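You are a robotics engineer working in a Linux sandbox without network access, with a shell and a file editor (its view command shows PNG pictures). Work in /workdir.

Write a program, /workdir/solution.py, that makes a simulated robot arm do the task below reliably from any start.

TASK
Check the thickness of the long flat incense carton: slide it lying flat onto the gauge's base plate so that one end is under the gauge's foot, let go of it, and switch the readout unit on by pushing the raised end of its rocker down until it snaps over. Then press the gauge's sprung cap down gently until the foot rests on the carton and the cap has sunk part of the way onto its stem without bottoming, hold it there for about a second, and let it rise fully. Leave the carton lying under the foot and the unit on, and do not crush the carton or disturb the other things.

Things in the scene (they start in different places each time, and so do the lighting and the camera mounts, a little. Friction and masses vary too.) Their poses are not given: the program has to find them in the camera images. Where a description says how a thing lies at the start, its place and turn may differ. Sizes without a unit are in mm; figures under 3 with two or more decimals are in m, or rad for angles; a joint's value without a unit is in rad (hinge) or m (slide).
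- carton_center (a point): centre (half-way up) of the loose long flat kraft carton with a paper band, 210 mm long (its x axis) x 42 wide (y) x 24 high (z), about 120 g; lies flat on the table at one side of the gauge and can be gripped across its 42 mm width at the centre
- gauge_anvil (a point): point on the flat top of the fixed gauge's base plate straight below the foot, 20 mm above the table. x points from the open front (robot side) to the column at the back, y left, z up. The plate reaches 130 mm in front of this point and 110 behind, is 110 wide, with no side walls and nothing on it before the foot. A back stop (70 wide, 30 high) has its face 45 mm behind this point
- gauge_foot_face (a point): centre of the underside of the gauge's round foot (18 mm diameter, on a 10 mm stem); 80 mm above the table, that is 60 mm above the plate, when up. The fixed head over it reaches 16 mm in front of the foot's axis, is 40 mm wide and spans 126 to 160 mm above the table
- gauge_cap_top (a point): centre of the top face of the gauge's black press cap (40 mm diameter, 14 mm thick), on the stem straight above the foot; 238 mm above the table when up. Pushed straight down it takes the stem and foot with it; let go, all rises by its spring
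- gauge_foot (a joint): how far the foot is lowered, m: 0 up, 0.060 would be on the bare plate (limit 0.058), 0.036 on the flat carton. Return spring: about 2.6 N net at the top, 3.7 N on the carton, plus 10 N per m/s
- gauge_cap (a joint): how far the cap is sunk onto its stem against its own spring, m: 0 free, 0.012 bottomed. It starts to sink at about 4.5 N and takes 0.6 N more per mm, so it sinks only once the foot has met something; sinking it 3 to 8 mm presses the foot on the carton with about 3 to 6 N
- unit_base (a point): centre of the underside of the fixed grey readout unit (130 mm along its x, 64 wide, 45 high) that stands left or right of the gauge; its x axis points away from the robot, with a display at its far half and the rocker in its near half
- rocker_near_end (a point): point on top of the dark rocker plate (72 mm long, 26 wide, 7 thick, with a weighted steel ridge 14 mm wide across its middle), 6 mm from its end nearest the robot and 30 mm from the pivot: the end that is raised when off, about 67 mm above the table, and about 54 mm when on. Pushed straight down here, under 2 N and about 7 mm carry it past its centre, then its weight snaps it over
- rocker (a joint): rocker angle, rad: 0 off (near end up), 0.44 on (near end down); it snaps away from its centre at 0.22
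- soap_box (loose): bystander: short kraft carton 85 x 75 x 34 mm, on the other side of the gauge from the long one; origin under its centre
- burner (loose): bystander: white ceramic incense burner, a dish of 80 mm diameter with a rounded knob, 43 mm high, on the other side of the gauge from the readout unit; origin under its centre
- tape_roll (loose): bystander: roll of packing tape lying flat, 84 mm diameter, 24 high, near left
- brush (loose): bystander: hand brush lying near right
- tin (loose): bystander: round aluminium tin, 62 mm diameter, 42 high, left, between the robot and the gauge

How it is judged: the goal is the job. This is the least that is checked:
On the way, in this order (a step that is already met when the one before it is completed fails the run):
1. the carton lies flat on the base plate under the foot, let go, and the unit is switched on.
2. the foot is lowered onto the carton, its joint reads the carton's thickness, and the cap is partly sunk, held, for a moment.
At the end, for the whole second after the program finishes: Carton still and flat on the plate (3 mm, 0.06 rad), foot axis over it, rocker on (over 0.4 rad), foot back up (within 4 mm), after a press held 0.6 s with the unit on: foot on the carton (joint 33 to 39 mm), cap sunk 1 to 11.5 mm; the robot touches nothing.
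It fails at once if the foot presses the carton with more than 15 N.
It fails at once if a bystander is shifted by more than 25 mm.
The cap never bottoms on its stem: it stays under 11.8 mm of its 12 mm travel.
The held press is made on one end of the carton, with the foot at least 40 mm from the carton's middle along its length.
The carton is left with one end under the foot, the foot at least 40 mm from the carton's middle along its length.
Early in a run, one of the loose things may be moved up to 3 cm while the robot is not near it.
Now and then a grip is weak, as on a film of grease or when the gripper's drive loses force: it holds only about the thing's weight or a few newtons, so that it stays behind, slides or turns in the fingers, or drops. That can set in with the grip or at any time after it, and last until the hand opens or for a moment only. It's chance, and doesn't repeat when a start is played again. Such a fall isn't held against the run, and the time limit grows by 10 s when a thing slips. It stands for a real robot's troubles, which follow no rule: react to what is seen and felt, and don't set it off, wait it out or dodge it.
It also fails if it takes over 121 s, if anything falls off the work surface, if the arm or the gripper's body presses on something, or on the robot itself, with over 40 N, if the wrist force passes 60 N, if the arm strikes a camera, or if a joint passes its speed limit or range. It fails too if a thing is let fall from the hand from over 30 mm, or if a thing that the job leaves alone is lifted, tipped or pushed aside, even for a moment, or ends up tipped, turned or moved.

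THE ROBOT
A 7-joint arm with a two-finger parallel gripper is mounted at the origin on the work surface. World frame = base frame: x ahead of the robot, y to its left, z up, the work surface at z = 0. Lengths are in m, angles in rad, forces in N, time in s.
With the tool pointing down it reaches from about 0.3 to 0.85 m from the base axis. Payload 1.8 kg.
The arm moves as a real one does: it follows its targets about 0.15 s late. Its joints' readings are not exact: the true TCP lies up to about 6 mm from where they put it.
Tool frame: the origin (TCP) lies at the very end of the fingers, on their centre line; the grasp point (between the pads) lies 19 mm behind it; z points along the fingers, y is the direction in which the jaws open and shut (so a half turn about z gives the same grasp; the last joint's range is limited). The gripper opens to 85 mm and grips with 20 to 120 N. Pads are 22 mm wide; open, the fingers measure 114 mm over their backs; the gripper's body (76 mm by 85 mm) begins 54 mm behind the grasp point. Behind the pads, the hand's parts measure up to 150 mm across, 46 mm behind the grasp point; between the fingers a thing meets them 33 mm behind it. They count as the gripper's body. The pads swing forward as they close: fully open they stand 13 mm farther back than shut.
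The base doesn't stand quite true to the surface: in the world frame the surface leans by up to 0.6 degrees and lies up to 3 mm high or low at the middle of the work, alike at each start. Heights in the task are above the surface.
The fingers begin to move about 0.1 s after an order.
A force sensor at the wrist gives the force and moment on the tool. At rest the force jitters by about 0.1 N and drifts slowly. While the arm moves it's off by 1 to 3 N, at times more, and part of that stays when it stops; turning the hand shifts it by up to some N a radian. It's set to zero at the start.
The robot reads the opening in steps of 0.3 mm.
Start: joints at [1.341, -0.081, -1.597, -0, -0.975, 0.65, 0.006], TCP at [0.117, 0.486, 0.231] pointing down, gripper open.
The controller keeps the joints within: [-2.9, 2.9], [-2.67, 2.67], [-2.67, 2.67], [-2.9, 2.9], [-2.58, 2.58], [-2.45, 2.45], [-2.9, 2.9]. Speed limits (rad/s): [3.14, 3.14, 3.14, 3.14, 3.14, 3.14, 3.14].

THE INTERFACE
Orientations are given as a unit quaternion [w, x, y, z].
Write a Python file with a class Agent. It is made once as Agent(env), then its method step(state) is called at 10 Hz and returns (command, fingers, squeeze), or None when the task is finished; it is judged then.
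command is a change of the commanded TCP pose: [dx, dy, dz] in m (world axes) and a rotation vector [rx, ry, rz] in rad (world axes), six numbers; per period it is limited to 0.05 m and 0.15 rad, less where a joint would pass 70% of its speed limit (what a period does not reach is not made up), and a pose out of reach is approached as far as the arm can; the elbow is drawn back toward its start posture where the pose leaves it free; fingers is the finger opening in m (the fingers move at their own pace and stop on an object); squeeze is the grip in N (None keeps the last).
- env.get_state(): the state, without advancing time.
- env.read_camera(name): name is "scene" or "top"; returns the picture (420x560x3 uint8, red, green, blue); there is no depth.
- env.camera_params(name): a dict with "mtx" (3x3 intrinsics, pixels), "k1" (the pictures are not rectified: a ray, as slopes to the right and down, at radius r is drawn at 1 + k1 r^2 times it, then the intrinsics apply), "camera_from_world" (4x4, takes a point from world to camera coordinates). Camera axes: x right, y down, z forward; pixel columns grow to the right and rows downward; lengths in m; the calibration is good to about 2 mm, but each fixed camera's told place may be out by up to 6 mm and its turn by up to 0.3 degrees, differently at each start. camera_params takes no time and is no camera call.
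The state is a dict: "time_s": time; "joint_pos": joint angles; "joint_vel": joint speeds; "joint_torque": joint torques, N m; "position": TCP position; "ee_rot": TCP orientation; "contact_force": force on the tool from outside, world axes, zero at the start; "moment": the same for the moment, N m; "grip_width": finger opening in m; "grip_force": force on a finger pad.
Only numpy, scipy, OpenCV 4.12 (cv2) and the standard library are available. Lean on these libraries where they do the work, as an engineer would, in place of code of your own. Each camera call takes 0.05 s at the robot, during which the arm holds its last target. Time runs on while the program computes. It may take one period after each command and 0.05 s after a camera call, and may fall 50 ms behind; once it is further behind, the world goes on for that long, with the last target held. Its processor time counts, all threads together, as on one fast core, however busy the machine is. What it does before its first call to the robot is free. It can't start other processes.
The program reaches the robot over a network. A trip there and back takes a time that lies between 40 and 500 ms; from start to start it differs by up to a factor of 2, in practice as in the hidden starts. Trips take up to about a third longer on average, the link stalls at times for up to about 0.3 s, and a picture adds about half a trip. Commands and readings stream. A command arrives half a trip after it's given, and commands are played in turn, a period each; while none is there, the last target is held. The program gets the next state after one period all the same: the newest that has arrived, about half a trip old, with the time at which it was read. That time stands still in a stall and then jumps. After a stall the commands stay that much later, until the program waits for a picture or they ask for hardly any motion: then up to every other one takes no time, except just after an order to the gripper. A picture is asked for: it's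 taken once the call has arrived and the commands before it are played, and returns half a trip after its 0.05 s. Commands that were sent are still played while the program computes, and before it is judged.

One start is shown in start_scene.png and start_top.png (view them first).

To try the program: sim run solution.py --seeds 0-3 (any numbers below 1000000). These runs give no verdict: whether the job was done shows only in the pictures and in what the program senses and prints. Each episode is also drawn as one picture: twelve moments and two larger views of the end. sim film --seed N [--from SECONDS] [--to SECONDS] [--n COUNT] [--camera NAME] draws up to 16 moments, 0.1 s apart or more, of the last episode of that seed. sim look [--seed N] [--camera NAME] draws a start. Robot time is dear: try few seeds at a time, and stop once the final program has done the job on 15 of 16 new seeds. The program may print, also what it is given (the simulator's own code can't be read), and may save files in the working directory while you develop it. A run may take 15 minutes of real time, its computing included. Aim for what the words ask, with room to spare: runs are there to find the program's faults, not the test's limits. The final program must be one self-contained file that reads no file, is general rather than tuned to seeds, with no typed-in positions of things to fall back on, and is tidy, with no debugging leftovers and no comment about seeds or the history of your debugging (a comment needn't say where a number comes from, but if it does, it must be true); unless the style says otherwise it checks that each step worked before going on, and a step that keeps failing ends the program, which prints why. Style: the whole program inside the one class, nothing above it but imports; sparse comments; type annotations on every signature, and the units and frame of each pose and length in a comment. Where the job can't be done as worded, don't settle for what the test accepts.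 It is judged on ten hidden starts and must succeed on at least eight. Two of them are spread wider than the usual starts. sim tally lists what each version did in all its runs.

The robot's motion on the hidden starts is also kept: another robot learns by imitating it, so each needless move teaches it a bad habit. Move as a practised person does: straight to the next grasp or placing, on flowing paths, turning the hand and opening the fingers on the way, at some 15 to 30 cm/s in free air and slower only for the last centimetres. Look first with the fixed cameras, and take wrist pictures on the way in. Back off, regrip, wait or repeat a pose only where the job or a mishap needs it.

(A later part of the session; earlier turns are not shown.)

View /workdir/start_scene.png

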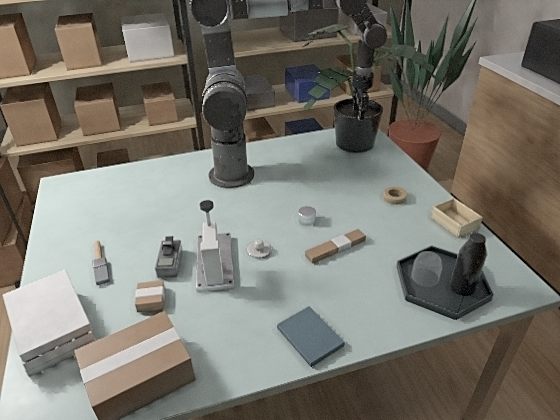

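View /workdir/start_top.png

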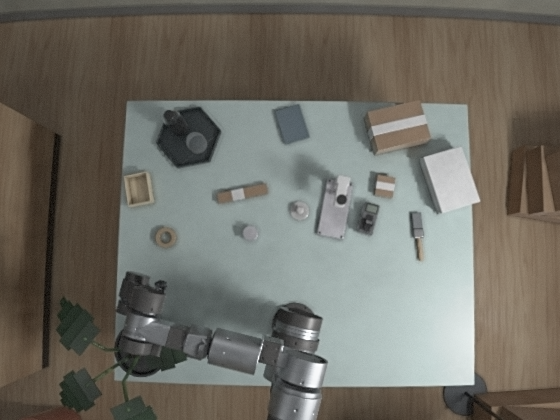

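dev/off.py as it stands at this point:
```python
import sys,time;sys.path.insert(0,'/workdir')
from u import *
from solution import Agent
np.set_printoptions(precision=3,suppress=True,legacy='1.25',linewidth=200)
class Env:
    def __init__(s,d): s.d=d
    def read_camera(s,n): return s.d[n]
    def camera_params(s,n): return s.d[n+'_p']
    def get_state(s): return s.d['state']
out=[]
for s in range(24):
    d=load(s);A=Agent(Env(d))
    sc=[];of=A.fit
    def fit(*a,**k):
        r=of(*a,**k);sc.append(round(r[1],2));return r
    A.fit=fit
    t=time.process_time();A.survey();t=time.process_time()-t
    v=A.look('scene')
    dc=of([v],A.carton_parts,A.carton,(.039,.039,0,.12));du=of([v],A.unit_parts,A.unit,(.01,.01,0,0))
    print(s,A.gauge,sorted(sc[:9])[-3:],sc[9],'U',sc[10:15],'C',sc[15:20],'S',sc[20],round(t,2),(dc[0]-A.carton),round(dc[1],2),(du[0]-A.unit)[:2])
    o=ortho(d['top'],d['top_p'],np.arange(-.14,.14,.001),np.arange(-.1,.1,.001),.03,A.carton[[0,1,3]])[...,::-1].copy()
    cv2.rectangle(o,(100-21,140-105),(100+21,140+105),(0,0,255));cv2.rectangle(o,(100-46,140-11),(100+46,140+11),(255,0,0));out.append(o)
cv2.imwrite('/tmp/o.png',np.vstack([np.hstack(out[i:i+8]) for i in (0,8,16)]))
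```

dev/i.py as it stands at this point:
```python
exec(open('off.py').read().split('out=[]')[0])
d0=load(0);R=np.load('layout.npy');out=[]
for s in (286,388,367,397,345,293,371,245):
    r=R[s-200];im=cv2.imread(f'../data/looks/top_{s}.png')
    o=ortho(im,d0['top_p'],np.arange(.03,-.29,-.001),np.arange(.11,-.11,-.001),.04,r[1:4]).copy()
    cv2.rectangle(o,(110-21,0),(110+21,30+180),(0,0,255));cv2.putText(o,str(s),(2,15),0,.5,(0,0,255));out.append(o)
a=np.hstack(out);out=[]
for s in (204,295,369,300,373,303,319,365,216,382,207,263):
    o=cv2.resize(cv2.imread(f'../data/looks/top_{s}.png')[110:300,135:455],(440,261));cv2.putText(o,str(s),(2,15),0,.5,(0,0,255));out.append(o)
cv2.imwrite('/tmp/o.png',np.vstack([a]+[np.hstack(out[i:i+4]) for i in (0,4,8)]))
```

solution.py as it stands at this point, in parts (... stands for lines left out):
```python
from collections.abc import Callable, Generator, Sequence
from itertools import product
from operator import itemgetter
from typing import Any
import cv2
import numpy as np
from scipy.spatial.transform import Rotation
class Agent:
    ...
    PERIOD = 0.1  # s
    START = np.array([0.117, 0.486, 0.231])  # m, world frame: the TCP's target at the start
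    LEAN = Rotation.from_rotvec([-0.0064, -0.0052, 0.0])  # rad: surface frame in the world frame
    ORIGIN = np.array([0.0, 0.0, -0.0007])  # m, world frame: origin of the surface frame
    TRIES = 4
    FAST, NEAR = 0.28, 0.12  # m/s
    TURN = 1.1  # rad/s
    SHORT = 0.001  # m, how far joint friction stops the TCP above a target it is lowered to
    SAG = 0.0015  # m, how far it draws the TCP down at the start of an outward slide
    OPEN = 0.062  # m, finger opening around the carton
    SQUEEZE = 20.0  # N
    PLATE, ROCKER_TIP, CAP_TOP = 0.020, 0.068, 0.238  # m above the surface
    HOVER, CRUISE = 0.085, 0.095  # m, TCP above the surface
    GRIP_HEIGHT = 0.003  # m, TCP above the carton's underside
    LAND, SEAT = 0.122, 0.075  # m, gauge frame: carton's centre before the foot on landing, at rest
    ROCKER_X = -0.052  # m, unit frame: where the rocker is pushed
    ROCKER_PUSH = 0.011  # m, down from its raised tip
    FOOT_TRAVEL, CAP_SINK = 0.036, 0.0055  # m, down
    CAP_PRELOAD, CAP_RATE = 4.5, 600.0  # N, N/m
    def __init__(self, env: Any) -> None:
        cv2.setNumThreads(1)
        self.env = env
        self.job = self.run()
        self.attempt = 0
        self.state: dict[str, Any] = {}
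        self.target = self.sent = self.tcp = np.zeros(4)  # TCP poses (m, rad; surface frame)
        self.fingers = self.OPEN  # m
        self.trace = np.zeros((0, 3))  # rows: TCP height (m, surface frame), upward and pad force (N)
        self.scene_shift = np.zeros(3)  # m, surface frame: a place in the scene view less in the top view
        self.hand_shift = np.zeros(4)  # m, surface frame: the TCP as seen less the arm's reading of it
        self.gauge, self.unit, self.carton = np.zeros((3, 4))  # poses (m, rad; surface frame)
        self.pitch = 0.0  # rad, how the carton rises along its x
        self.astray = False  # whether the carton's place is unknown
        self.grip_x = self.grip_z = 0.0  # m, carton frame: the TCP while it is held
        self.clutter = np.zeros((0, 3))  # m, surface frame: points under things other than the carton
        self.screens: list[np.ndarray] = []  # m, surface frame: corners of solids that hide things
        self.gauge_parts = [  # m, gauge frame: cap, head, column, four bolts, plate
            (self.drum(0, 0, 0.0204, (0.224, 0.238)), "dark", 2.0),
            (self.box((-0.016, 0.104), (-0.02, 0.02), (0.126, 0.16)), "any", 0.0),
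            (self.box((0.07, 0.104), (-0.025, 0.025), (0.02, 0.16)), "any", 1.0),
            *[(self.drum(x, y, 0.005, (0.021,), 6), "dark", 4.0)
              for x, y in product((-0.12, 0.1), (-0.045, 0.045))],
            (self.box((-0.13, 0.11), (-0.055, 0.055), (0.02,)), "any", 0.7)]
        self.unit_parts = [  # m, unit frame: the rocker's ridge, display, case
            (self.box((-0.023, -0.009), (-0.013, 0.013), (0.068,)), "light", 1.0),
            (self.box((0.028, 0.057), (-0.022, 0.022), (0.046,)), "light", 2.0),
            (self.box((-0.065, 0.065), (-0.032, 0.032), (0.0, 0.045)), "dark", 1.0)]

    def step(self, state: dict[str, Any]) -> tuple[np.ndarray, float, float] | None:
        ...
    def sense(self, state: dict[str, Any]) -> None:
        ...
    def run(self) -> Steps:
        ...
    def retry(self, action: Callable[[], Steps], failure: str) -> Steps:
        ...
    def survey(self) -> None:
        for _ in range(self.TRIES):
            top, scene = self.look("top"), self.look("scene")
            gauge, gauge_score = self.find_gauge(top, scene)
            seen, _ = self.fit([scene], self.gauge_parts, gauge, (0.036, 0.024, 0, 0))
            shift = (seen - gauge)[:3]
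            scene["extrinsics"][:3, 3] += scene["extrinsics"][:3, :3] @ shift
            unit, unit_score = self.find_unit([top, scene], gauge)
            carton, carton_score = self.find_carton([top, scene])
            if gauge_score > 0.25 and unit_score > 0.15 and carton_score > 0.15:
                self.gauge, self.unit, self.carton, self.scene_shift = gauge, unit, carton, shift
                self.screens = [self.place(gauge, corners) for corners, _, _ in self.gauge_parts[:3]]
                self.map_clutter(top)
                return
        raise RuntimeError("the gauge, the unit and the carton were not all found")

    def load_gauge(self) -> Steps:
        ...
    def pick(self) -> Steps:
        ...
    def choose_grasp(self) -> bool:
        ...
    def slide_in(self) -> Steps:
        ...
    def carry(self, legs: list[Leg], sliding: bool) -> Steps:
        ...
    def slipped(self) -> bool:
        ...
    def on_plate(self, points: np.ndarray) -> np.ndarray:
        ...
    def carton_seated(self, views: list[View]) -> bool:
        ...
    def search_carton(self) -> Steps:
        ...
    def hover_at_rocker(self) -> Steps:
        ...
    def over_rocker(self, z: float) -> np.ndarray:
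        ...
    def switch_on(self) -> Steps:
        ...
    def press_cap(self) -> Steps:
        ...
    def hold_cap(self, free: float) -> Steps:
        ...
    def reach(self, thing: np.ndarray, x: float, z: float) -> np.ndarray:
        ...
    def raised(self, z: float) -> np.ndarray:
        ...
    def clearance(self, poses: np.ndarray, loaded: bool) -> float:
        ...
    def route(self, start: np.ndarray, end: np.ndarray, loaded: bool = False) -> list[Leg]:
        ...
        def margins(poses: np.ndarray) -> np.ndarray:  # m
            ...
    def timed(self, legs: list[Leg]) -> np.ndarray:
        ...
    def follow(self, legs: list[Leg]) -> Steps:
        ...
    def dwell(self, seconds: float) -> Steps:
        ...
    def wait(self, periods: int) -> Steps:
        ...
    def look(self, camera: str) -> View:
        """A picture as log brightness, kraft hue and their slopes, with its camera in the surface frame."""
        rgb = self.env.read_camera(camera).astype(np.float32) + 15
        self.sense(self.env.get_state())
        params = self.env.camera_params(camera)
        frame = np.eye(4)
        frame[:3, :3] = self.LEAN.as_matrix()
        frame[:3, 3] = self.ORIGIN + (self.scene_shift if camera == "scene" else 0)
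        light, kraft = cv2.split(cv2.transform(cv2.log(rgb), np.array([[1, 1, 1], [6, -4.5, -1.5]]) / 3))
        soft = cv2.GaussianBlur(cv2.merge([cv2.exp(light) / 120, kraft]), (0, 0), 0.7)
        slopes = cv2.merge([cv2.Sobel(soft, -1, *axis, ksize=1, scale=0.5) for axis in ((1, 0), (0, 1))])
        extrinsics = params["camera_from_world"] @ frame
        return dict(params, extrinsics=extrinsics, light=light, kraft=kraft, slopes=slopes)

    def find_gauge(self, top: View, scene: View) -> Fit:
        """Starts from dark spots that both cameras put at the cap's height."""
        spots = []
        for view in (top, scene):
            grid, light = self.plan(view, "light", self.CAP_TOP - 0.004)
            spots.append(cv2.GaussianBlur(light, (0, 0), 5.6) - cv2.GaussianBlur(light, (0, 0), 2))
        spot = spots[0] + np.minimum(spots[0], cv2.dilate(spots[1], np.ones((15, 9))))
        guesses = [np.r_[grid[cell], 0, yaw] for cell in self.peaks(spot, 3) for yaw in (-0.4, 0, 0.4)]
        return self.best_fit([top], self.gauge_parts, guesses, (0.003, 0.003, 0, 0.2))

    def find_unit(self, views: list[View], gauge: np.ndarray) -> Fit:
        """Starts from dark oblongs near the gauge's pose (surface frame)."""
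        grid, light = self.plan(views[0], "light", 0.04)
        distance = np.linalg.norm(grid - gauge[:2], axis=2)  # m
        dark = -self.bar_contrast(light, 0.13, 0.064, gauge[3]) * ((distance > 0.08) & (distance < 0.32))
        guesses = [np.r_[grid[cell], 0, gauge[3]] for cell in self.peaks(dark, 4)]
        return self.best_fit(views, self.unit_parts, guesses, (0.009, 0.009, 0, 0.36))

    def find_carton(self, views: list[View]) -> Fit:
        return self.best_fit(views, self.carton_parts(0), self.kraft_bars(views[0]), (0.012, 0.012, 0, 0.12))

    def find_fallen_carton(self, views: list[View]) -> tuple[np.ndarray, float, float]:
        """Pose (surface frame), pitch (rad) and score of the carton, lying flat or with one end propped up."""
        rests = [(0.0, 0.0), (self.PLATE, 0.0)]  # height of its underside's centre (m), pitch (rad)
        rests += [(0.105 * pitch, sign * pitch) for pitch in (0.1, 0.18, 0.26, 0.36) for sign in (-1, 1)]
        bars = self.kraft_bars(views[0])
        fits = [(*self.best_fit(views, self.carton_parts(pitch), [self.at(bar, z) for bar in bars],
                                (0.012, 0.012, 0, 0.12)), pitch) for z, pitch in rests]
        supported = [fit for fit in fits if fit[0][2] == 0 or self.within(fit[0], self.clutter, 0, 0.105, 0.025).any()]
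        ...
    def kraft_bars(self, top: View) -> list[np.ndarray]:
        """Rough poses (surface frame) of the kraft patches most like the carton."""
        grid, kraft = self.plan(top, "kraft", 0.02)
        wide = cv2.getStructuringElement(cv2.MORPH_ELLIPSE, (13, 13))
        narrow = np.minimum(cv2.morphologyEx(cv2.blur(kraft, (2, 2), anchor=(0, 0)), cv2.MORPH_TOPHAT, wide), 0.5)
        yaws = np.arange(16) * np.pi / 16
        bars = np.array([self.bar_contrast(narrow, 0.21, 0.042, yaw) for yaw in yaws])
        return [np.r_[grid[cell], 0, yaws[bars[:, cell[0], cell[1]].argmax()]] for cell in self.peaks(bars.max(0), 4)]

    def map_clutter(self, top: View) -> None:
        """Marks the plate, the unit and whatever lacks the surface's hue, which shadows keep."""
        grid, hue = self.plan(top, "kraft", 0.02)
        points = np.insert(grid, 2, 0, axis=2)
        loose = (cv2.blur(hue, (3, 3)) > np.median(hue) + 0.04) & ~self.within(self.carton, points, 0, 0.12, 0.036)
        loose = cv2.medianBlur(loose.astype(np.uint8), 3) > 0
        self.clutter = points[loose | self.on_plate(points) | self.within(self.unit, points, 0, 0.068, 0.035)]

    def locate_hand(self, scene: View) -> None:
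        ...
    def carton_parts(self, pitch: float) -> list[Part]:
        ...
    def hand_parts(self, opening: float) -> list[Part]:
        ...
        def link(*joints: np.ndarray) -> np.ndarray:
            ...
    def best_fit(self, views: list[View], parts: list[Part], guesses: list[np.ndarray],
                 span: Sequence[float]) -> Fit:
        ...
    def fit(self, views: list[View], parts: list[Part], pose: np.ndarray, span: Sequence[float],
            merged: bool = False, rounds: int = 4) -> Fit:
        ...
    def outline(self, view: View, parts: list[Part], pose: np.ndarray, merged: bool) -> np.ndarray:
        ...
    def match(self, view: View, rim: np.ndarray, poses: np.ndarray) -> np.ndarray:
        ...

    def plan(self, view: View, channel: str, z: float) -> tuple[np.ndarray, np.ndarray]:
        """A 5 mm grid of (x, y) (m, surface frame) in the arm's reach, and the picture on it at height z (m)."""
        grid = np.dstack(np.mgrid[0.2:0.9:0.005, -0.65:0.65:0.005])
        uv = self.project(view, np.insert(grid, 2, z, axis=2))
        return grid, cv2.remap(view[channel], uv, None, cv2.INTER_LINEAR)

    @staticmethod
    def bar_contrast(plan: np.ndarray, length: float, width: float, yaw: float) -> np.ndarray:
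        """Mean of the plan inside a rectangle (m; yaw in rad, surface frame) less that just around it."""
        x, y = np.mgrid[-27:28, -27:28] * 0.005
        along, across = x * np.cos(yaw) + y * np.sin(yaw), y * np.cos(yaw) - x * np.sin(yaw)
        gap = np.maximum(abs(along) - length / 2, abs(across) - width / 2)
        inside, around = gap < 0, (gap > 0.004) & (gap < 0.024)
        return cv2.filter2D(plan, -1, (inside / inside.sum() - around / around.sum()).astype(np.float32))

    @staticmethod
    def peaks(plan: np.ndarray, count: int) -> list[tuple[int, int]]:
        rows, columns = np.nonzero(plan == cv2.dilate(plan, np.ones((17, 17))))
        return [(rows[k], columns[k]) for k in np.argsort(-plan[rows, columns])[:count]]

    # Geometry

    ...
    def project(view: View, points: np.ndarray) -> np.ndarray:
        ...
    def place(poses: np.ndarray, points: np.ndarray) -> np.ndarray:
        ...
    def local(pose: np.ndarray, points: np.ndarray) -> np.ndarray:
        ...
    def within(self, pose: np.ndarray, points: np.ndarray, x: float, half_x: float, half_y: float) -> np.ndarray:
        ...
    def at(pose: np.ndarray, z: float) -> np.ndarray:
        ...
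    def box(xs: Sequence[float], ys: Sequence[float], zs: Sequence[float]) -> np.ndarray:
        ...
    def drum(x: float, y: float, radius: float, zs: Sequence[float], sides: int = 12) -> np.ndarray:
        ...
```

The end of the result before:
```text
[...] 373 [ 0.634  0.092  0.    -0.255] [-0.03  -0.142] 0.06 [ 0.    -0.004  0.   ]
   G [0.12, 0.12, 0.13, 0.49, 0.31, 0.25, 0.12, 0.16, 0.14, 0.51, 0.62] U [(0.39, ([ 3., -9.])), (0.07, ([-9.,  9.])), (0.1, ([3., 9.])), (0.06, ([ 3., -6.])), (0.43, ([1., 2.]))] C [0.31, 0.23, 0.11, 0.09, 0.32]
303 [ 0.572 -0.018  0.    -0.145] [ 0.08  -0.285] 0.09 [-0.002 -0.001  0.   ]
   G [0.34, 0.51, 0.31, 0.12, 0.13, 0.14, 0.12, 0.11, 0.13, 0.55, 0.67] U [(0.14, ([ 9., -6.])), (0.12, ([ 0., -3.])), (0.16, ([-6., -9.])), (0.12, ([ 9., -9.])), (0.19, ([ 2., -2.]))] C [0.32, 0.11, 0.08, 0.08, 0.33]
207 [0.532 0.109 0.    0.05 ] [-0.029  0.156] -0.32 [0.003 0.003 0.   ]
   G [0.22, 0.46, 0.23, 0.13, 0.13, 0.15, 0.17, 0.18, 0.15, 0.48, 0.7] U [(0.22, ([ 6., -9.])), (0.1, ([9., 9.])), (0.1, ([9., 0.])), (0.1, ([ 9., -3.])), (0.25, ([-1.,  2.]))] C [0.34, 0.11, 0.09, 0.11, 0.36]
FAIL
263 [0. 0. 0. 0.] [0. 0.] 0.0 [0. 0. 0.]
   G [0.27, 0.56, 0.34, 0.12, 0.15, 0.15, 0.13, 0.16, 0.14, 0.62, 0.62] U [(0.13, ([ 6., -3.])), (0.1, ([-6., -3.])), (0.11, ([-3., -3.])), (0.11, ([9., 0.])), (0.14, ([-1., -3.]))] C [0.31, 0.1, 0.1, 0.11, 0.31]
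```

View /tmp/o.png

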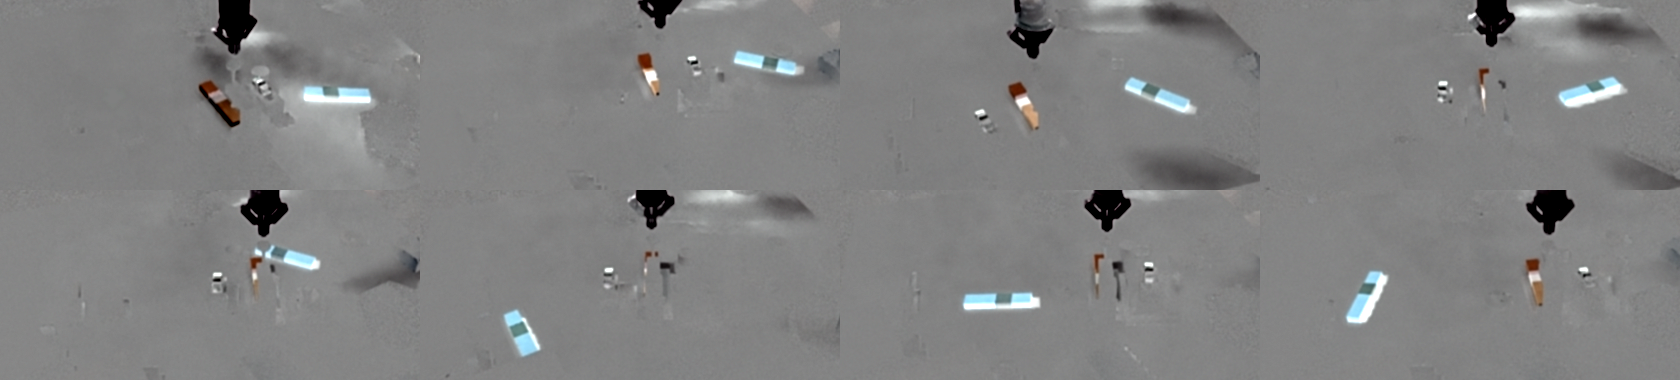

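```bash
cd /workdir/dev; cat > l.py <<'E'
exec(open('off.py').read().split('out=[]')[0])
out=[]
for s in (300,373,12):
    d=load(s);A=Agent(Env(d));r=[]
    for n in ('top','scene'):
        v=A.look(n);g,l=A.plan(v,'light',.234)
        sp=cv2.GaussianBlur(l,(0,0),5.6)-cv2.GaussianBlur(l,(0,0),2)
        r+=[np.clip((l-3.3)*110,0,255),np.clip(sp*500,0,255)]
    g,l=A.plan(A.look('top'),'light',.021)
    r.append(np.clip(cv2.morphologyEx(l,cv2.MORPH_BLACKHAT,np.ones((4,4)))*600,0,255))
    out.append(np.hstack([x[:,60:200] for x in r]))
cv2.imwrite('/tmp/o.png',cv2.resize(np.vstack(out).astype(np.uint8),None,fx=2.6,fy=2.6))
E
python l.py
```

View /tmp/o.png

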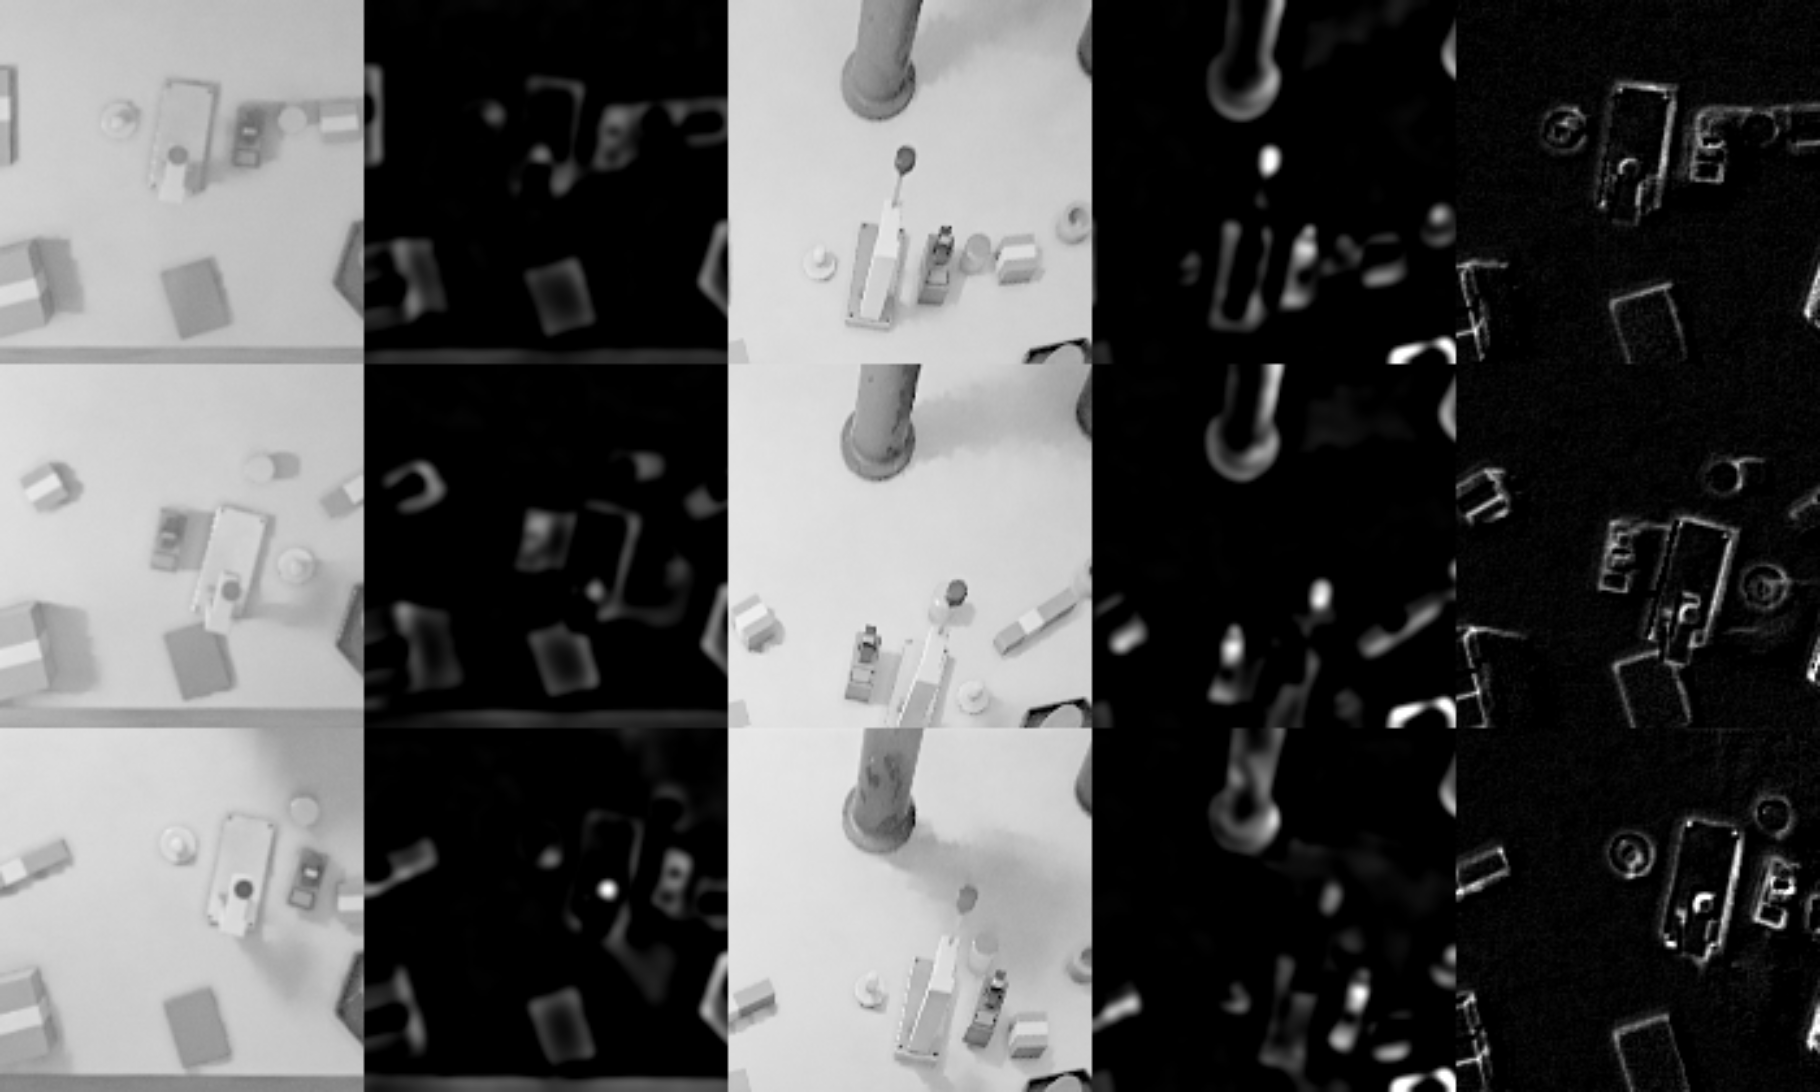

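```bash
cd /workdir; python - <<'E'
s=open('solution.py').read()
a=s.index('    def find_gauge('); b=s.index('    def find_carton(')
s=s[:a]+'''    def find_gauge(self, top: View, scene: View) -> Fit:
        """Starts from lone dark spots that both cameras put at the cap's height."""
        spots = []
        for view in (top, scene):
            grid, light = self.plan(view, "light", self.CAP_TOP - 0.004)
            light = cv2.GaussianBlur(light, (0, 0), 1.5)
            ring = self.drum(0, 0, 7, (0,), 8)[:, :2].round().astype(int)  # grid cells
            around = np.sort([np.roll(light, cells, (0, 1)) for cells in ring], axis=0)
            spots.append(around[:3].mean(0) - light)
        spot = spots[0] + np.minimum(cv2.dilate(spots[1], np.ones((15, 9))), 0.4)
        guesses = [np.r_[grid[cell], 0, yaw] for cell in self.peaks(spot, 3) for yaw in (-0.4, 0, 0.4)]
        return self.best_fit([top], self.gauge_parts, guesses, (0.012, 0.012, 0, 0.2))

    def find_unit(self, views: list[View], gauge: np.ndarray) -> Fit:
        """Starts from dark grey oblongs on either side of the gauge's pose (surface frame)."""
        grid, light = self.plan(views[0], "light", 0.04)
        _, hue = self.plan(views[0], "kraft", 0.04)
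        points = np.insert(grid, 2, 0, axis=2)
        beside = self.within(gauge, points, -0.02, 0.2, 0.3) & ~self.within(gauge, points, -0.02, 0.2, 0.08)
        dark = -self.bar_contrast(light + abs(hue), 0.13, 0.064, gauge[3]) * beside
        guesses = [np.r_[grid[cell], 0, gauge[3]] for cell in self.peaks(dark, 2)]
        return self.best_fit(views, self.unit_parts, guesses, (0.027, 0.033, 0, 0.28))

'''+s[b:]
s=s.replace('''            (self.box((0.028, 0.057), (-0.022, 0.022), (0.046,)), "light", 2.0),
''','''            (self.box((0.028, 0.057), (-0.022, 0.022), (0.046,)), "light", 2.0),
''')
open('solution.py','w').write(s)
E
cd dev; cat > m.py <<'E'
exec(open('off.py').read().split('out=[]')[0])
import glob
d0=load(0);R=[]
def run(A,top,scene):
    sc=[];of=A.fit
    def fit(v,p,pose,*a,**k):
        r=of(v,p,pose,*a,**k);sc.append((pose,r));return r
    A.fit=fit
    t=time.process_time()
    g,gs=A.find_gauge(top,scene or top)
    gi=int(np.argmax([x[1][1] for x in sc[:9]]));go=abs(g-sc[gi][0])[:2].max();g2=max([x[1][1] for i,x in enumerate(sc[:9]) if i//3!=gi//3]);t1=time.process_time()
    views=[top]
    if scene:
        seen,_=of([scene],A.gauge_parts,g,(.036,.024,0,0));scene["extrinsics"][:3, 3] += scene["extrinsics"][:3, :3] @ (seen-g)[:3];views.append(scene)
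    sc.clear();t2=time.process_time();u,us=A.find_unit(views,g);ui=int(np.argmax([x[1][1] for x in sc[:-1]]));uo=abs(u-sc[ui][0])[:2];u2=sorted(x[1][1] for x in sc[:-1])[-2]
    return [gi//3,go,gs,g2,ui,*uo,us,u2,*abs(A.local(g,u[:3])[:2]),u[3]-g[3],t1-t,time.process_time()-t2]
print('seed grank goff gs g2nd urank uoffx uoffy us u2nd |ux| |uy| dyaw tg tu')
for f in glob.glob('../data/s*.pkl'):
    s=int(f[9:-4]);A=Agent(Env(load(s)));R.append([s]+run(A,A.look('top'),A.look('scene')))
R=np.array(R);print(R.min(0));print(R.max(0));print(R[(R[:,1]>0)|(R[:,5]>0)|(R[:,8]<.3)]);R=[]
for s in range(200,400):
    A=Agent(Env(dict(d0,top=cv2.imread(f'../data/looks/top_{s}.png')[...,::-1].copy())));R.append([s]+run(A,A.look('top'),None))
R=np.array(R);print(R.min(0));print(R.max(0));print(R[(R[:,1]>0)|(R[:,5]>0)|(R[:,8]<.27)|(R[:,3]<.35)|(R[:,6:8].max(1)>.024)])
E
python m.py
```

```text
seed grank goff gs g2nd urank uoffx uoffy us u2nd |ux| |uy| dyaw tg tu
[ 0.     0.     0.001  0.388  0.083  0.     0.     0.     0.309  0.042  0.022  0.139 -0.135  0.429  0.65 ]
[388.      0.      0.007   0.619   0.2     1.      0.034   0.022   0.529   0.25    0.053   0.146   0.105   0.942   0.986]
[[263.      0.      0.005   0.619   0.156   1.      0.034   0.02    0.309   0.112   0.024   0.143  -0.02    0.595   0.801]
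 [295.      0.      0.002   0.522   0.2     1.      0.022   0.012   0.448   0.097   0.045   0.144   0.065   0.58    0.897]]
[200.      0.      0.      0.134   0.11    0.      0.      0.      0.167   0.036   0.016   0.031  -0.185   0.399   0.274]
[399.      2.      0.012   0.616   0.261   1.      0.036   0.036   0.509   0.365   0.11    0.277   0.27    0.782   0.454]
[[208.      1.      0.005   0.392   0.193   0.      0.002   0.      0.367   0.204   0.044   0.142   0.095   0.601   0.307]
 [211.      1.      0.001   0.456   0.193   0.      0.001   0.005   0.395   0.144   0.04    0.137   0.005   0.614   0.351]
 [227.      1.      0.003   0.33    0.136   0.      0.002   0.006   0.316   0.181   0.047   0.139   0.13    0.595   0.32 ]
 [228.      2.      0.006   0.347   0.197   0.      0.004   0.01    0.348   0.182   0.028   0.144   0.125   0.591   0.329]
 [231.      1.      0.005   0.353   0.136   0.      0.001   0.      0.271   0.148   0.025   0.14   -0.095   0.661   0.311]
 [235.      2.      0.003   0.409   0.18    0.      0.002   0.002   0.288   0.156   0.034   0.142  -0.04    0.617   0.31 ]
 [236.      1.      0.002   0.516   0.197   0.      0.004   0.007   0.396   0.074   0.04    0.139   0.035   0.599   0.385]
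 [237.      1.      0.006   0.436   0.2     0.      0.009   0.006   0.365   0.167   0.026   0.143  -0.065   0.637   0.379]
 [238.      1.      0.002   0.52    0.202   0.      0.001   0.006   0.437   0.365   0.024   0.139  -0.025   0.671   0.364]
 [242.      1.      0.003   0.529   0.196   0.      0.002   0.007   0.363   0.169   0.032   0.141   0.025   0.631   0.399]
 [243.      1.      0.005   0.482   0.192   0.      0.003   0.008   0.374   0.15    0.041   0.14    0.085   0.613   0.386]
 [246.      1.      0.006   0.462   0.189   0.      0.      0.002   0.434   0.193   0.048   0.141   0.11    0.658   0.387]
 [255.      1.      0.002   0.479   0.205   0.      0.002   0.005   0.451   0.152   0.045   0.142   0.11    0.716   0.388]
 [256.      1.      0.005   0.45    0.193   0.      0.001   0.001   0.398   0.166   0.033   0.144   0.095   0.721   0.413]
 [263.      0.      0.002   0.607   0.138   0.      0.031   0.012   0.246   0.152   0.063   0.144   0.185   0.523   0.346]
 [275.      2.      0.004   0.408   0.133   0.      0.005   0.006   0.35    0.119   0.025   0.139  -0.06    0.644   0.391]
 [291.      1.      0.006   0.423   0.186   0.      0.      0.003   0.364   0.084   0.032   0.141  -0.095   0.598   0.386]
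 [296.      2.      0.012   0.487   0.201   0.      0.003   0.008   0.364   0.153   0.04    0.14    0.035   0.626   0.341]
 [298.      1.      0.005   0.385   0.147   0.      0.001   0.005   0.287   0.1     0.034   0.141  -0.03    0.757   0.38 ]
 [299.      1.      0.003   0.415   0.181   0.      0.005   0.006   0.411   0.052   0.029   0.14   -0.08    0.653   0.34 ]
 [300.      0.      0.007   0.134   0.123   0.      0.036   0.036   0.167   0.05    0.04    0.031   0.27    0.667   0.33 ]
 [303.      1.      0.01    0.488   0.217   0.      0.01    0.      0.249   0.163   0.045   0.139   0.05    0.61    0.391]
 [312.      1.      0.004   0.497   0.204   0.      0.      0.      0.415   0.183   0.024   0.144   0.005   0.649   0.393]
 [323.      1.      0.002   0.55    0.215   0.      0.      0.001   0.392   0.183   0.049   0.143   0.1     0.651   0.454]
 [328.      1.      0.003   0.557   0.205   0.      0.002   0.006   0.408   0.169   0.027   0.139   0.075   0.697   0.408]
 [330.      1.      0.002   0.524   0.203   0.      0.      0.001   0.427   0.189   0.05    0.142  -0.075   0.624   0.42 ]
 [337.      1.      0.004   0.459   0.145   0.      0.003   0.003   0.341   0.206   0.049   0.141   0.075   0.614   0.357]
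 [338.      1.      0.006   0.473   0.203   0.      0.009   0.012   0.313   0.168   0.026   0.141  -0.1     0.661   0.417]
 [340.      1.      0.004   0.423   0.18    0.      0.001   0.004   0.317   0.176   0.032   0.143  -0.115   0.642   0.436]
 [341.      1.      0.003   0.426   0.162   0.      0.003   0.005   0.369   0.136   0.047   0.141   0.085   0.679   0.416]
 [346.      1.      0.008   0.435   0.187   0.      0.005   0.009   0.339   0.08    0.043   0.141   0.115   0.613   0.392]
 [349.      0.      0.002   0.529   0.135   1.      0.002   0.017   0.363   0.323   0.016   0.269   0.2     0.628   0.34 ]
 [350.      1.      0.004   0.503   0.199   0.      0.006   0.004   0.404   0.216   0.029   0.144  -0.115   0.641   0.36 ]
 [355.      0.      0.001   0.396   0.162   0.      0.002   0.001   0.262   0.106   0.026   0.143  -0.11    0.63    0.363]
 [364.      1.      0.001   0.517   0.191   0.      0.001   0.006   0.439   0.1     0.046   0.139  -0.075   0.752   0.378]
 [369.      1.      0.006   0.452   0.19    1.      0.028   0.002   0.275   0.248   0.11    0.277  -0.185   0.757   0.387]
 [372.      1.      0.004   0.554   0.197   0.      0.002   0.      0.431   0.156   0.025   0.141  -0.095   0.63    0.392]
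 [373.      2.      0.007   0.462   0.157   0.      0.003   0.007   0.298   0.146   0.032   0.138   0.05    0.588   0.308]
 [375.      0.      0.005   0.467   0.166   0.      0.003   0.004   0.264   0.171   0.042   0.145   0.085   0.618   0.374]
 [378.      1.      0.006   0.427   0.189   0.      0.004   0.      0.284   0.146   0.047   0.144  -0.08    0.731   0.393]
 [379.      1.      0.005   0.418   0.19    0.      0.006   0.008   0.348   0.162   0.051   0.141   0.04    0.567   0.387]
 [397.      1.      0.006   0.546   0.19    0.      0.004   0.      0.355   0.174   0.035   0.141   0.08    0.623   0.387]
 [398.      1.      0.005   0.429   0.191   0.      0.001   0.005   0.347   0.148   0.022   0.145  -0.115   0.71    0.408]]
```

```bash
cd /workdir; python - <<'E'
s=open('solution.py').read()
s=s.replace('''        guesses = [np.r_[grid[cell], 0, yaw] for cell in self.peaks(spot, 3) for yaw in (-0.4, 0, 0.4)]
        return self.best_fit([top], self.gauge_parts, guesses, (0.012, 0.012, 0, 0.2))''','''        guesses = [np.r_[grid[cell], 0, 0] for cell in self.peaks(spot, 3)]
        return self.best_fit([top], self.gauge_parts, guesses, (0.009, 0.009, 0, 0.6))''')
a=s.index('    def find_unit('); b=s.index('    def find_carton(')
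s=s[:a]+'''    def find_unit(self, views: list[View], gauge: np.ndarray) -> Fit:
        """Starts from patches shaded like the unit's top, on either side of the gauge's pose (surface frame)."""
        grid, light = self.plan(views[0], "light", 0.05)
        points = np.insert(grid, 2, 0, axis=2)
        beside = self.within(gauge, points, 0, 0.2, 0.3) & ~self.within(gauge, points, 0, 0.2, 0.08)
        # m, unit frame: surroundings, case, bezel, display, rocker, ridge
        patches = [(0, 0.073, 0.04, 0.5), (0, 0.065, 0.032, 0), (0.043, 0.02, 0.027, -0.3),
                   (0.043, 0.014, 0.022, 0.4), (-0.02, 0.036, 0.013, -0.4), (-0.016, 0.006, 0.013, 0.3)]
        guesses = self.stencil_poses(grid, light, patches, gauge[3] + np.linspace(-0.3, 0.3, 5), beside)
        return self.best_fit(views, self.unit_parts, guesses, (0.012, 0.012, 0, 0.16))

'''+s[b:]
a=s.index('        yaws = np.arange(16) * np.pi / 16'); b=s.index('    def map_clutter(')
s=s[:a]+'''        patches = [(0, 0.129, 0.045, 0), (0, 0.105, 0.021, 1)]  # m, carton frame: surroundings, carton
        return self.stencil_poses(grid, narrow, patches, np.arange(16) * np.pi / 16, True)

'''+s[b:]
a=s.index('    @staticmethod\n    def bar_contrast('); b=s.index('    @staticmethod\n    def peaks(')
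s=s[:a]+'''    def stencil_poses(self, grid: np.ndarray, plan: np.ndarray, patches: list[tuple[float, ...]],
                      yaws: np.ndarray, allowed: np.ndarray | bool) -> list[np.ndarray]:
        """The four poses (surface frame) at which a stencil best matches the plan.

        Each patch is (x, half length, half width) in m, thing's frame, and a shade; the first spans the rest.
        """
        cells = np.insert(np.dstack(np.mgrid[-27:28, -27:28]) * 0.005, 2, 0, axis=2)
        responses = []
        for yaw in yaws:
            masks = [self.within(np.array([0, 0, 0, yaw]), cells, *patch[:3]) for patch in patches]
            stencil = np.select(masks[::-1], [patch[3] for patch in patches[::-1]])
            stencil = (stencil - stencil[masks[0]].mean()) * masks[0]
            responses.append(cv2.filter2D(plan, -1, stencil / np.linalg.norm(stencil)) * allowed)
        best = np.argmax(responses, axis=0)
        return [np.r_[grid[cell], 0, yaws[best[cell]]] for cell in self.peaks(np.max(responses, axis=0), 4)]

'''+s[b:]
open('solution.py','w').write(s)
E
cd dev; python - <<'E'
s=open('m.py').read()
s=s.replace("sc[:9]","sc[:3]").replace("i//3!=gi//3","i!=gi").replace("[gi//3,","[gi,")
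s=s.replace("    return [gi","    t3=time.process_time();sc.clear();c,cs=A.find_carton(views);ci=int(np.argmax([x[1][1] for x in sc[:-1]]));c2=sorted(x[1][1] for x in sc[:-1])[-2]\n    return [gi").replace("time.process_time()-t2]","t3-t2,time.process_time()-t3,ci,cs,c2]")
s=s.replace("print(R[(R[:,1]>0)|(R[:,5]>0)|(R[:,8]<.27)","print(R[(R[:,5]>0)|(R[:,8]<.27)|(R[:,-3]>0)").replace("tg tu'","tg tu tc crank cs c2nd'").replace(">.024",">.012")
open('m.py','w').write(s)
E
python m.py
```

```text
seed grank goff gs g2nd urank uoffx uoffy us u2nd |ux| |uy| dyaw tg tu tc crank cs c2nd
[ 0.     0.     0.001  0.388  0.069  0.     0.     0.     0.13   0.052  0.022  0.106 -0.135  0.201  0.375  0.111  0.     0.276  0.085]
[388.      0.      0.007   0.619   0.174   1.      0.015   0.017   0.53    0.195   0.058   0.146   0.345   0.359   0.445   0.192   0.      0.369   0.232]
[[ 15.      0.      0.001   0.492   0.145   1.      0.      0.003   0.485   0.122   0.037   0.142  -0.05    0.239   0.435   0.163   0.      0.324   0.109]
 [  7.      0.      0.001   0.566   0.142   1.      0.001   0.      0.415   0.14    0.027   0.142   0.075   0.201   0.416   0.116   0.      0.333   0.115]
 [263.      0.      0.005   0.619   0.154   1.      0.001   0.004   0.309   0.115   0.024   0.143  -0.025   0.23    0.399   0.143   0.      0.315   0.112]
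 [295.      0.      0.002   0.522   0.174   1.      0.015   0.017   0.13    0.104   0.058   0.106   0.345   0.28    0.398   0.147   0.      0.332   0.125]
 [373.      0.      0.004   0.508   0.136   1.      0.001   0.003   0.43    0.1     0.03    0.142   0.06    0.326   0.412   0.183   0.      0.323   0.232]
 [388.      0.      0.003   0.617   0.141   1.      0.004   0.003   0.419   0.094   0.035   0.14   -0.1     0.354   0.413   0.192   0.      0.335   0.118]]
[200.      0.      0.      0.125   0.102   0.      0.      0.      0.229   0.09    0.009   0.07   -0.19    0.199   0.284   0.106   0.      0.277   0.095]
[399.      2.      0.012   0.616   0.261   2.      0.019   0.016   0.509   0.394   0.151   0.289   0.13    0.383   0.433   0.231   0.      0.376   0.241]
[[227.      1.      0.003   0.33    0.148   0.      0.003   0.006   0.315   0.146   0.047   0.139   0.13    0.294   0.367   0.181   0.      0.305   0.156]
 [228.      2.      0.006   0.347   0.178   0.      0.001   0.      0.348   0.203   0.028   0.145   0.125   0.315   0.403   0.127   0.      0.319   0.188]
 [231.      1.      0.005   0.353   0.134   1.      0.001   0.      0.271   0.09    0.025   0.14   -0.095   0.332   0.398   0.135   0.      0.298   0.12 ]
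 [235.      2.      0.003   0.409   0.161   1.      0.003   0.002   0.288   0.178   0.034   0.142  -0.04    0.315   0.407   0.106   0.      0.313   0.188]
 [260.      0.      0.004   0.472   0.161   1.      0.001   0.004   0.324   0.129   0.048   0.14    0.025   0.271   0.397   0.156   0.      0.341   0.179]
 [263.      0.      0.002   0.607   0.122   1.      0.      0.007   0.284   0.245   0.025   0.144  -0.05    0.334   0.403   0.151   0.      0.348   0.117]
 [287.      0.      0.001   0.507   0.19    1.      0.002   0.      0.294   0.144   0.029   0.138   0.01    0.252   0.319   0.197   0.      0.351   0.175]
 [293.      0.      0.005   0.449   0.15    1.      0.005   0.007   0.343   0.158   0.032   0.14   -0.015   0.248   0.301   0.187   0.      0.34    0.111]
 [295.      0.      0.006   0.461   0.2     0.      0.005   0.001   0.229   0.178   0.151   0.229   0.04    0.318   0.404   0.121   0.      0.343   0.132]
 [296.      2.      0.012   0.487   0.196   1.      0.002   0.003   0.364   0.159   0.041   0.14    0.035   0.217   0.366   0.145   0.      0.296   0.171]
 [300.      2.      0.011   0.125   0.119   2.      0.019   0.016   0.265   0.143   0.043   0.07   -0.19    0.297   0.4     0.155   0.      0.295   0.173]
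 [303.      1.      0.01    0.488   0.217   1.      0.016   0.015   0.36    0.231   0.009   0.289   0.085   0.27    0.37    0.137   0.      0.344   0.146]
 [313.      0.      0.006   0.483   0.175   1.      0.001   0.      0.348   0.132   0.051   0.142   0.04    0.348   0.39    0.16    0.      0.315   0.19 ]
 [317.      0.      0.003   0.444   0.147   1.      0.      0.001   0.309   0.2     0.023   0.142  -0.05    0.296   0.386   0.141   0.      0.287   0.177]
 [318.      0.      0.009   0.589   0.15    1.      0.001   0.002   0.348   0.131   0.038   0.141  -0.015   0.29    0.349   0.172   0.      0.297   0.166]
 [322.      0.      0.004   0.504   0.142   1.      0.      0.002   0.307   0.134   0.034   0.142   0.015   0.308   0.378   0.137   0.      0.322   0.174]
 [330.      1.      0.002   0.524   0.203   1.      0.      0.001   0.427   0.177   0.05    0.142  -0.075   0.301   0.393   0.128   0.      0.361   0.127]
 [338.      1.      0.006   0.473   0.198   1.      0.001   0.002   0.313   0.131   0.026   0.141  -0.095   0.251   0.431   0.159   0.      0.306   0.13 ]
 [355.      0.      0.001   0.396   0.152   0.      0.001   0.002   0.262   0.157   0.026   0.143  -0.105   0.315   0.413   0.168   0.      0.292   0.169]
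 [370.      0.      0.003   0.495   0.102   1.      0.001   0.      0.309   0.135   0.049   0.144   0.065   0.363   0.4     0.135   0.      0.326   0.227]
 [373.      2.      0.007   0.462   0.155   1.      0.003   0.002   0.298   0.123   0.032   0.138   0.05    0.276   0.347   0.174   0.      0.304   0.22 ]
 [375.      0.      0.005   0.467   0.142   1.      0.003   0.004   0.264   0.112   0.042   0.145   0.085   0.277   0.419   0.136   0.      0.358   0.203]
 [376.      0.      0.003   0.457   0.137   1.      0.002   0.003   0.359   0.135   0.031   0.139  -0.105   0.311   0.403   0.142   0.      0.298   0.178]
 [388.      0.      0.005   0.616   0.138   1.      0.001   0.001   0.311   0.131   0.034   0.139  -0.095   0.299   0.395   0.13    0.      0.298   0.176]]
```

```bash
cd /workdir/dev; cat > n.py <<'E'
exec(open('off.py').read().split('out=[]')[0])
out=[]
for s in (295,263,373,388,303,15,207,204):
    d=load(s);A=Agent(Env(d));t,sc=A.look('top'),A.look('scene');g,_=A.find_gauge(t,sc)
    out.append(ortho(d['top'],d['top_p'],np.arange(.1,-.13,-.001),np.arange(.21,-.21,-.001),.045,g[[0,1,3]])[...,::-1])
cv2.imwrite('/tmp/o.png',np.vstack([np.hstack(out[:4]),np.hstack(out[4:])]))
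E
python n.py
```

View /tmp/o.png

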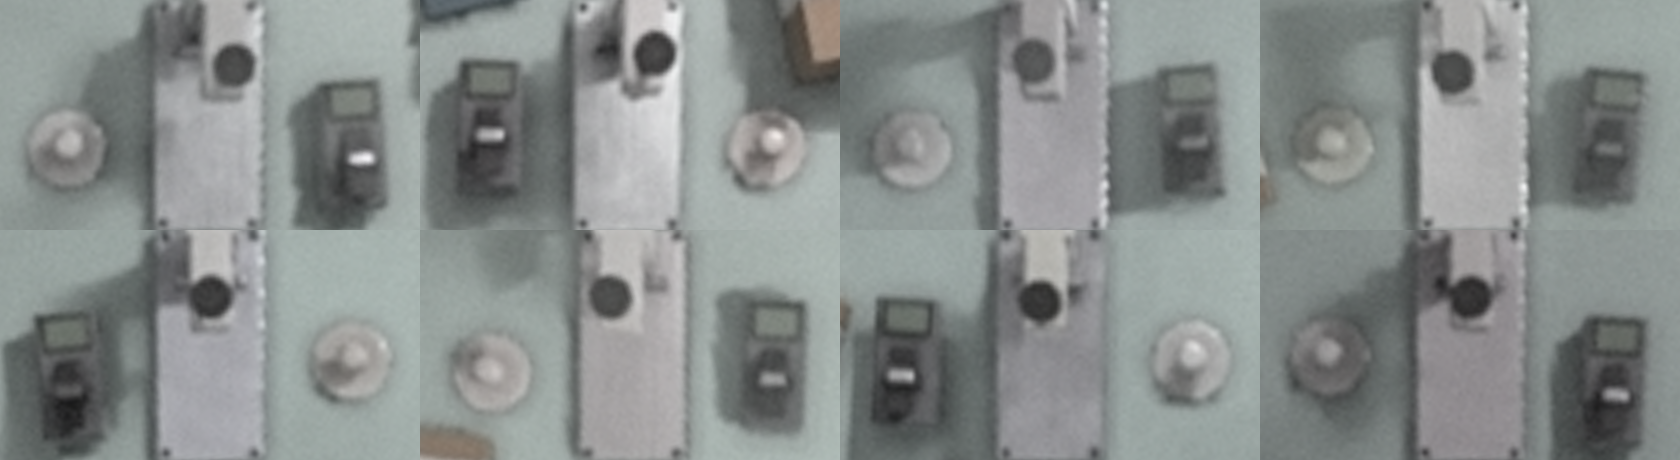

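```bash
cd /workdir; python - <<'E'
s=open('solution.py').read()
a=s.index('        # m, unit frame: surroundings'); b=s.index('        return self.best_fit(views, self.unit_parts')
s=s[:a]+'''        detail = np.tanh((light - cv2.GaussianBlur(light, (0, 0), 3)) / 0.15)  # shadows drop out
        patches = [(0, 0.065, 0.032, 0), (0.043, 0.022, 0.03, -1), (0.043, 0.014, 0.022, 1),
                   (-0.02, 0.036, 0.013, -0.7), (-0.016, 0.006, 0.013, 1)]  # case, bezel, display, rocker, ridge
        guesses = self.stencil_poses(grid, detail, patches, gauge[3] + np.linspace(-0.3, 0.3, 5), beside)
'''+s[b:]
s=s.replace("cv2.filter2D(plan, -1, stencil / np.linalg.norm(stencil))","cv2.filter2D(plan, -1, np.float32(stencil / np.linalg.norm(stencil)))")
s=s.replace("guesses, (0.012, 0.012, 0, 0.16))","guesses, (0.009, 0.009, 0, 0.16))")
open('solution.py','w').write(s)
E
cd dev; python m.py
```

```text
seed grank goff gs g2nd urank uoffx uoffy us u2nd |ux| |uy| dyaw tg tu tc crank cs c2nd
[ 0.     0.     0.001  0.388  0.069  0.     0.     0.     0.309  0.063  0.022  0.139 -0.135  0.208  0.349  0.124  0.     0.276  0.085]
[388.      0.      0.007   0.619   0.174   2.      0.004   0.008   0.529   0.306   0.053   0.146   0.105   0.423   0.409   0.204   0.      0.369   0.232]
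[[263.      0.      0.005   0.619   0.154   1.      0.001   0.001   0.309   0.083   0.024   0.143  -0.025   0.306   0.375   0.124   0.      0.315   0.112]
 [286.      0.      0.002   0.519   0.137   1.      0.001   0.001   0.382   0.136   0.032   0.14   -0.055   0.357   0.383   0.168   0.      0.319   0.116]
 [388.      0.      0.003   0.617   0.141   2.      0.002   0.002   0.419   0.12    0.035   0.14   -0.105   0.315   0.396   0.164   0.      0.335   0.118]]
[200.      0.      0.      0.125   0.102   0.      0.      0.      0.151   0.071   0.008   0.084  -0.41    0.196   0.24    0.112   0.      0.277   0.095]
[399.      2.      0.012   0.616   0.261   3.      0.005   0.011   0.509   0.384   0.182   0.29    0.51    0.374   0.413   0.272   0.      0.376   0.241]
[[201.      0.      0.005 ...   0.      0.335   0.189]
 [205.      0.      0.001 ...   0.      0.332   0.191]
 [212.      0.      0.004 ...   0.      0.299   0.189]
 ...
 [391.      0.      0.002 ...   0.      0.353   0.138]
 [393.      0.      0.003 ...   0.      0.347   0.229]
 [396.      0.      0.005 ...   0.      0.353   0.126]]
```

```bash
cd /workdir/dev; cat > o.py <<'E'
exec(open('off.py').read().split('out=[]')[0])
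import glob,os
d0=load(0)
# rank of the true unit among the stencil's candidates, for several stencil variants
data=[]
for s in list(range(200,400)):
    if s==300: continue
    A=Agent(Env(dict(d0,top=cv2.imread(f'../data/looks/top_{s}.png')[...,::-1].copy())));t=A.look('top')
    g,_=A.find_gauge(t,t)
    u,us=A.best_fit([t],A.unit_parts,[np.r_[A.place(g,np.array([[-.037,y,0]]))[0],g[3]] for y in(-.142,.142)],(.024,.009,0,.16))
    grid,light=A.plan(t,'light',.05);_,hue=A.plan(t,'kraft',.05);data.append((s,g,u,grid.astype('f4'),light,hue))
pickle.dump(data,open('/tmp/ud.pkl','wb'))
E
python o.py; cat > p.py <<'E'
exec(open('off.py').read().split('out=[]')[0])
data=pickle.load(open('/tmp/ud.pkl','rb'));A=Agent(None)
P=[(0, 0.065, 0.032, 0), (0.043, 0.022, 0.03, -1), (0.043, 0.014, 0.022, 1),(-0.02, 0.036, 0.013, -0.7), (-0.016, 0.006, 0.013, 1)]
P2=[(0,.073,.04,.5),(0,.065,.032,-.3)]+P[1:]
hp=lambda l,s,k:np.tanh((l-cv2.GaussianBlur(l,(0,0),s))/k)
V={'a':(lambda l,h:hp(l,3,.15),P),'b':(lambda l,h:hp(l,3,.15),P2),'c':(lambda l,h:hp(l,2,.08),P2),'d':(lambda l,h:hp(l,4,.15),P2)}
for k,(f,p) in V.items():
  for reg in (.3,.24):
    r=[]
    for s,g,u,grid,l,h in data:
        pts=np.insert(grid,2,0,axis=2);b=A.within(g,pts,-.02,reg*.6,reg)&~A.within(g,pts,0,.3,.08)
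        G=A.stencil_poses(grid,f(l,h),p,g[3]+np.linspace(-.3,.3,3),b)
        m=[i for i,q in enumerate(G) if abs(q-u)[:2].max()<.011];r.append(m[0] if m else 4)
    print(k,reg,np.bincount(r,minlength=5),[data[i][0] for i in np.nonzero(np.array(r)>2)[0]])
E
python p.py
```

```text
a 0.3 [150  33   7   1   8] [218, 231, 252, 266, 280, 283, 336, 345, 375]
a 0.24 [178  11   2   0   8] [231, 252, 266, 280, 283, 336, 345, 375]
b 0.3 [196   1   0   0   2] [207, 263]
b 0.24 [197   0   0   0   2] [207, 263]
c 0.3 [196   1   1   0   1] [207]
c 0.24 [197   0   1   0   1] [207]
d 0.3 [193   4   0   0   2] [207, 263]
d 0.24 [196   1   0   0   2] [207, 263]
```

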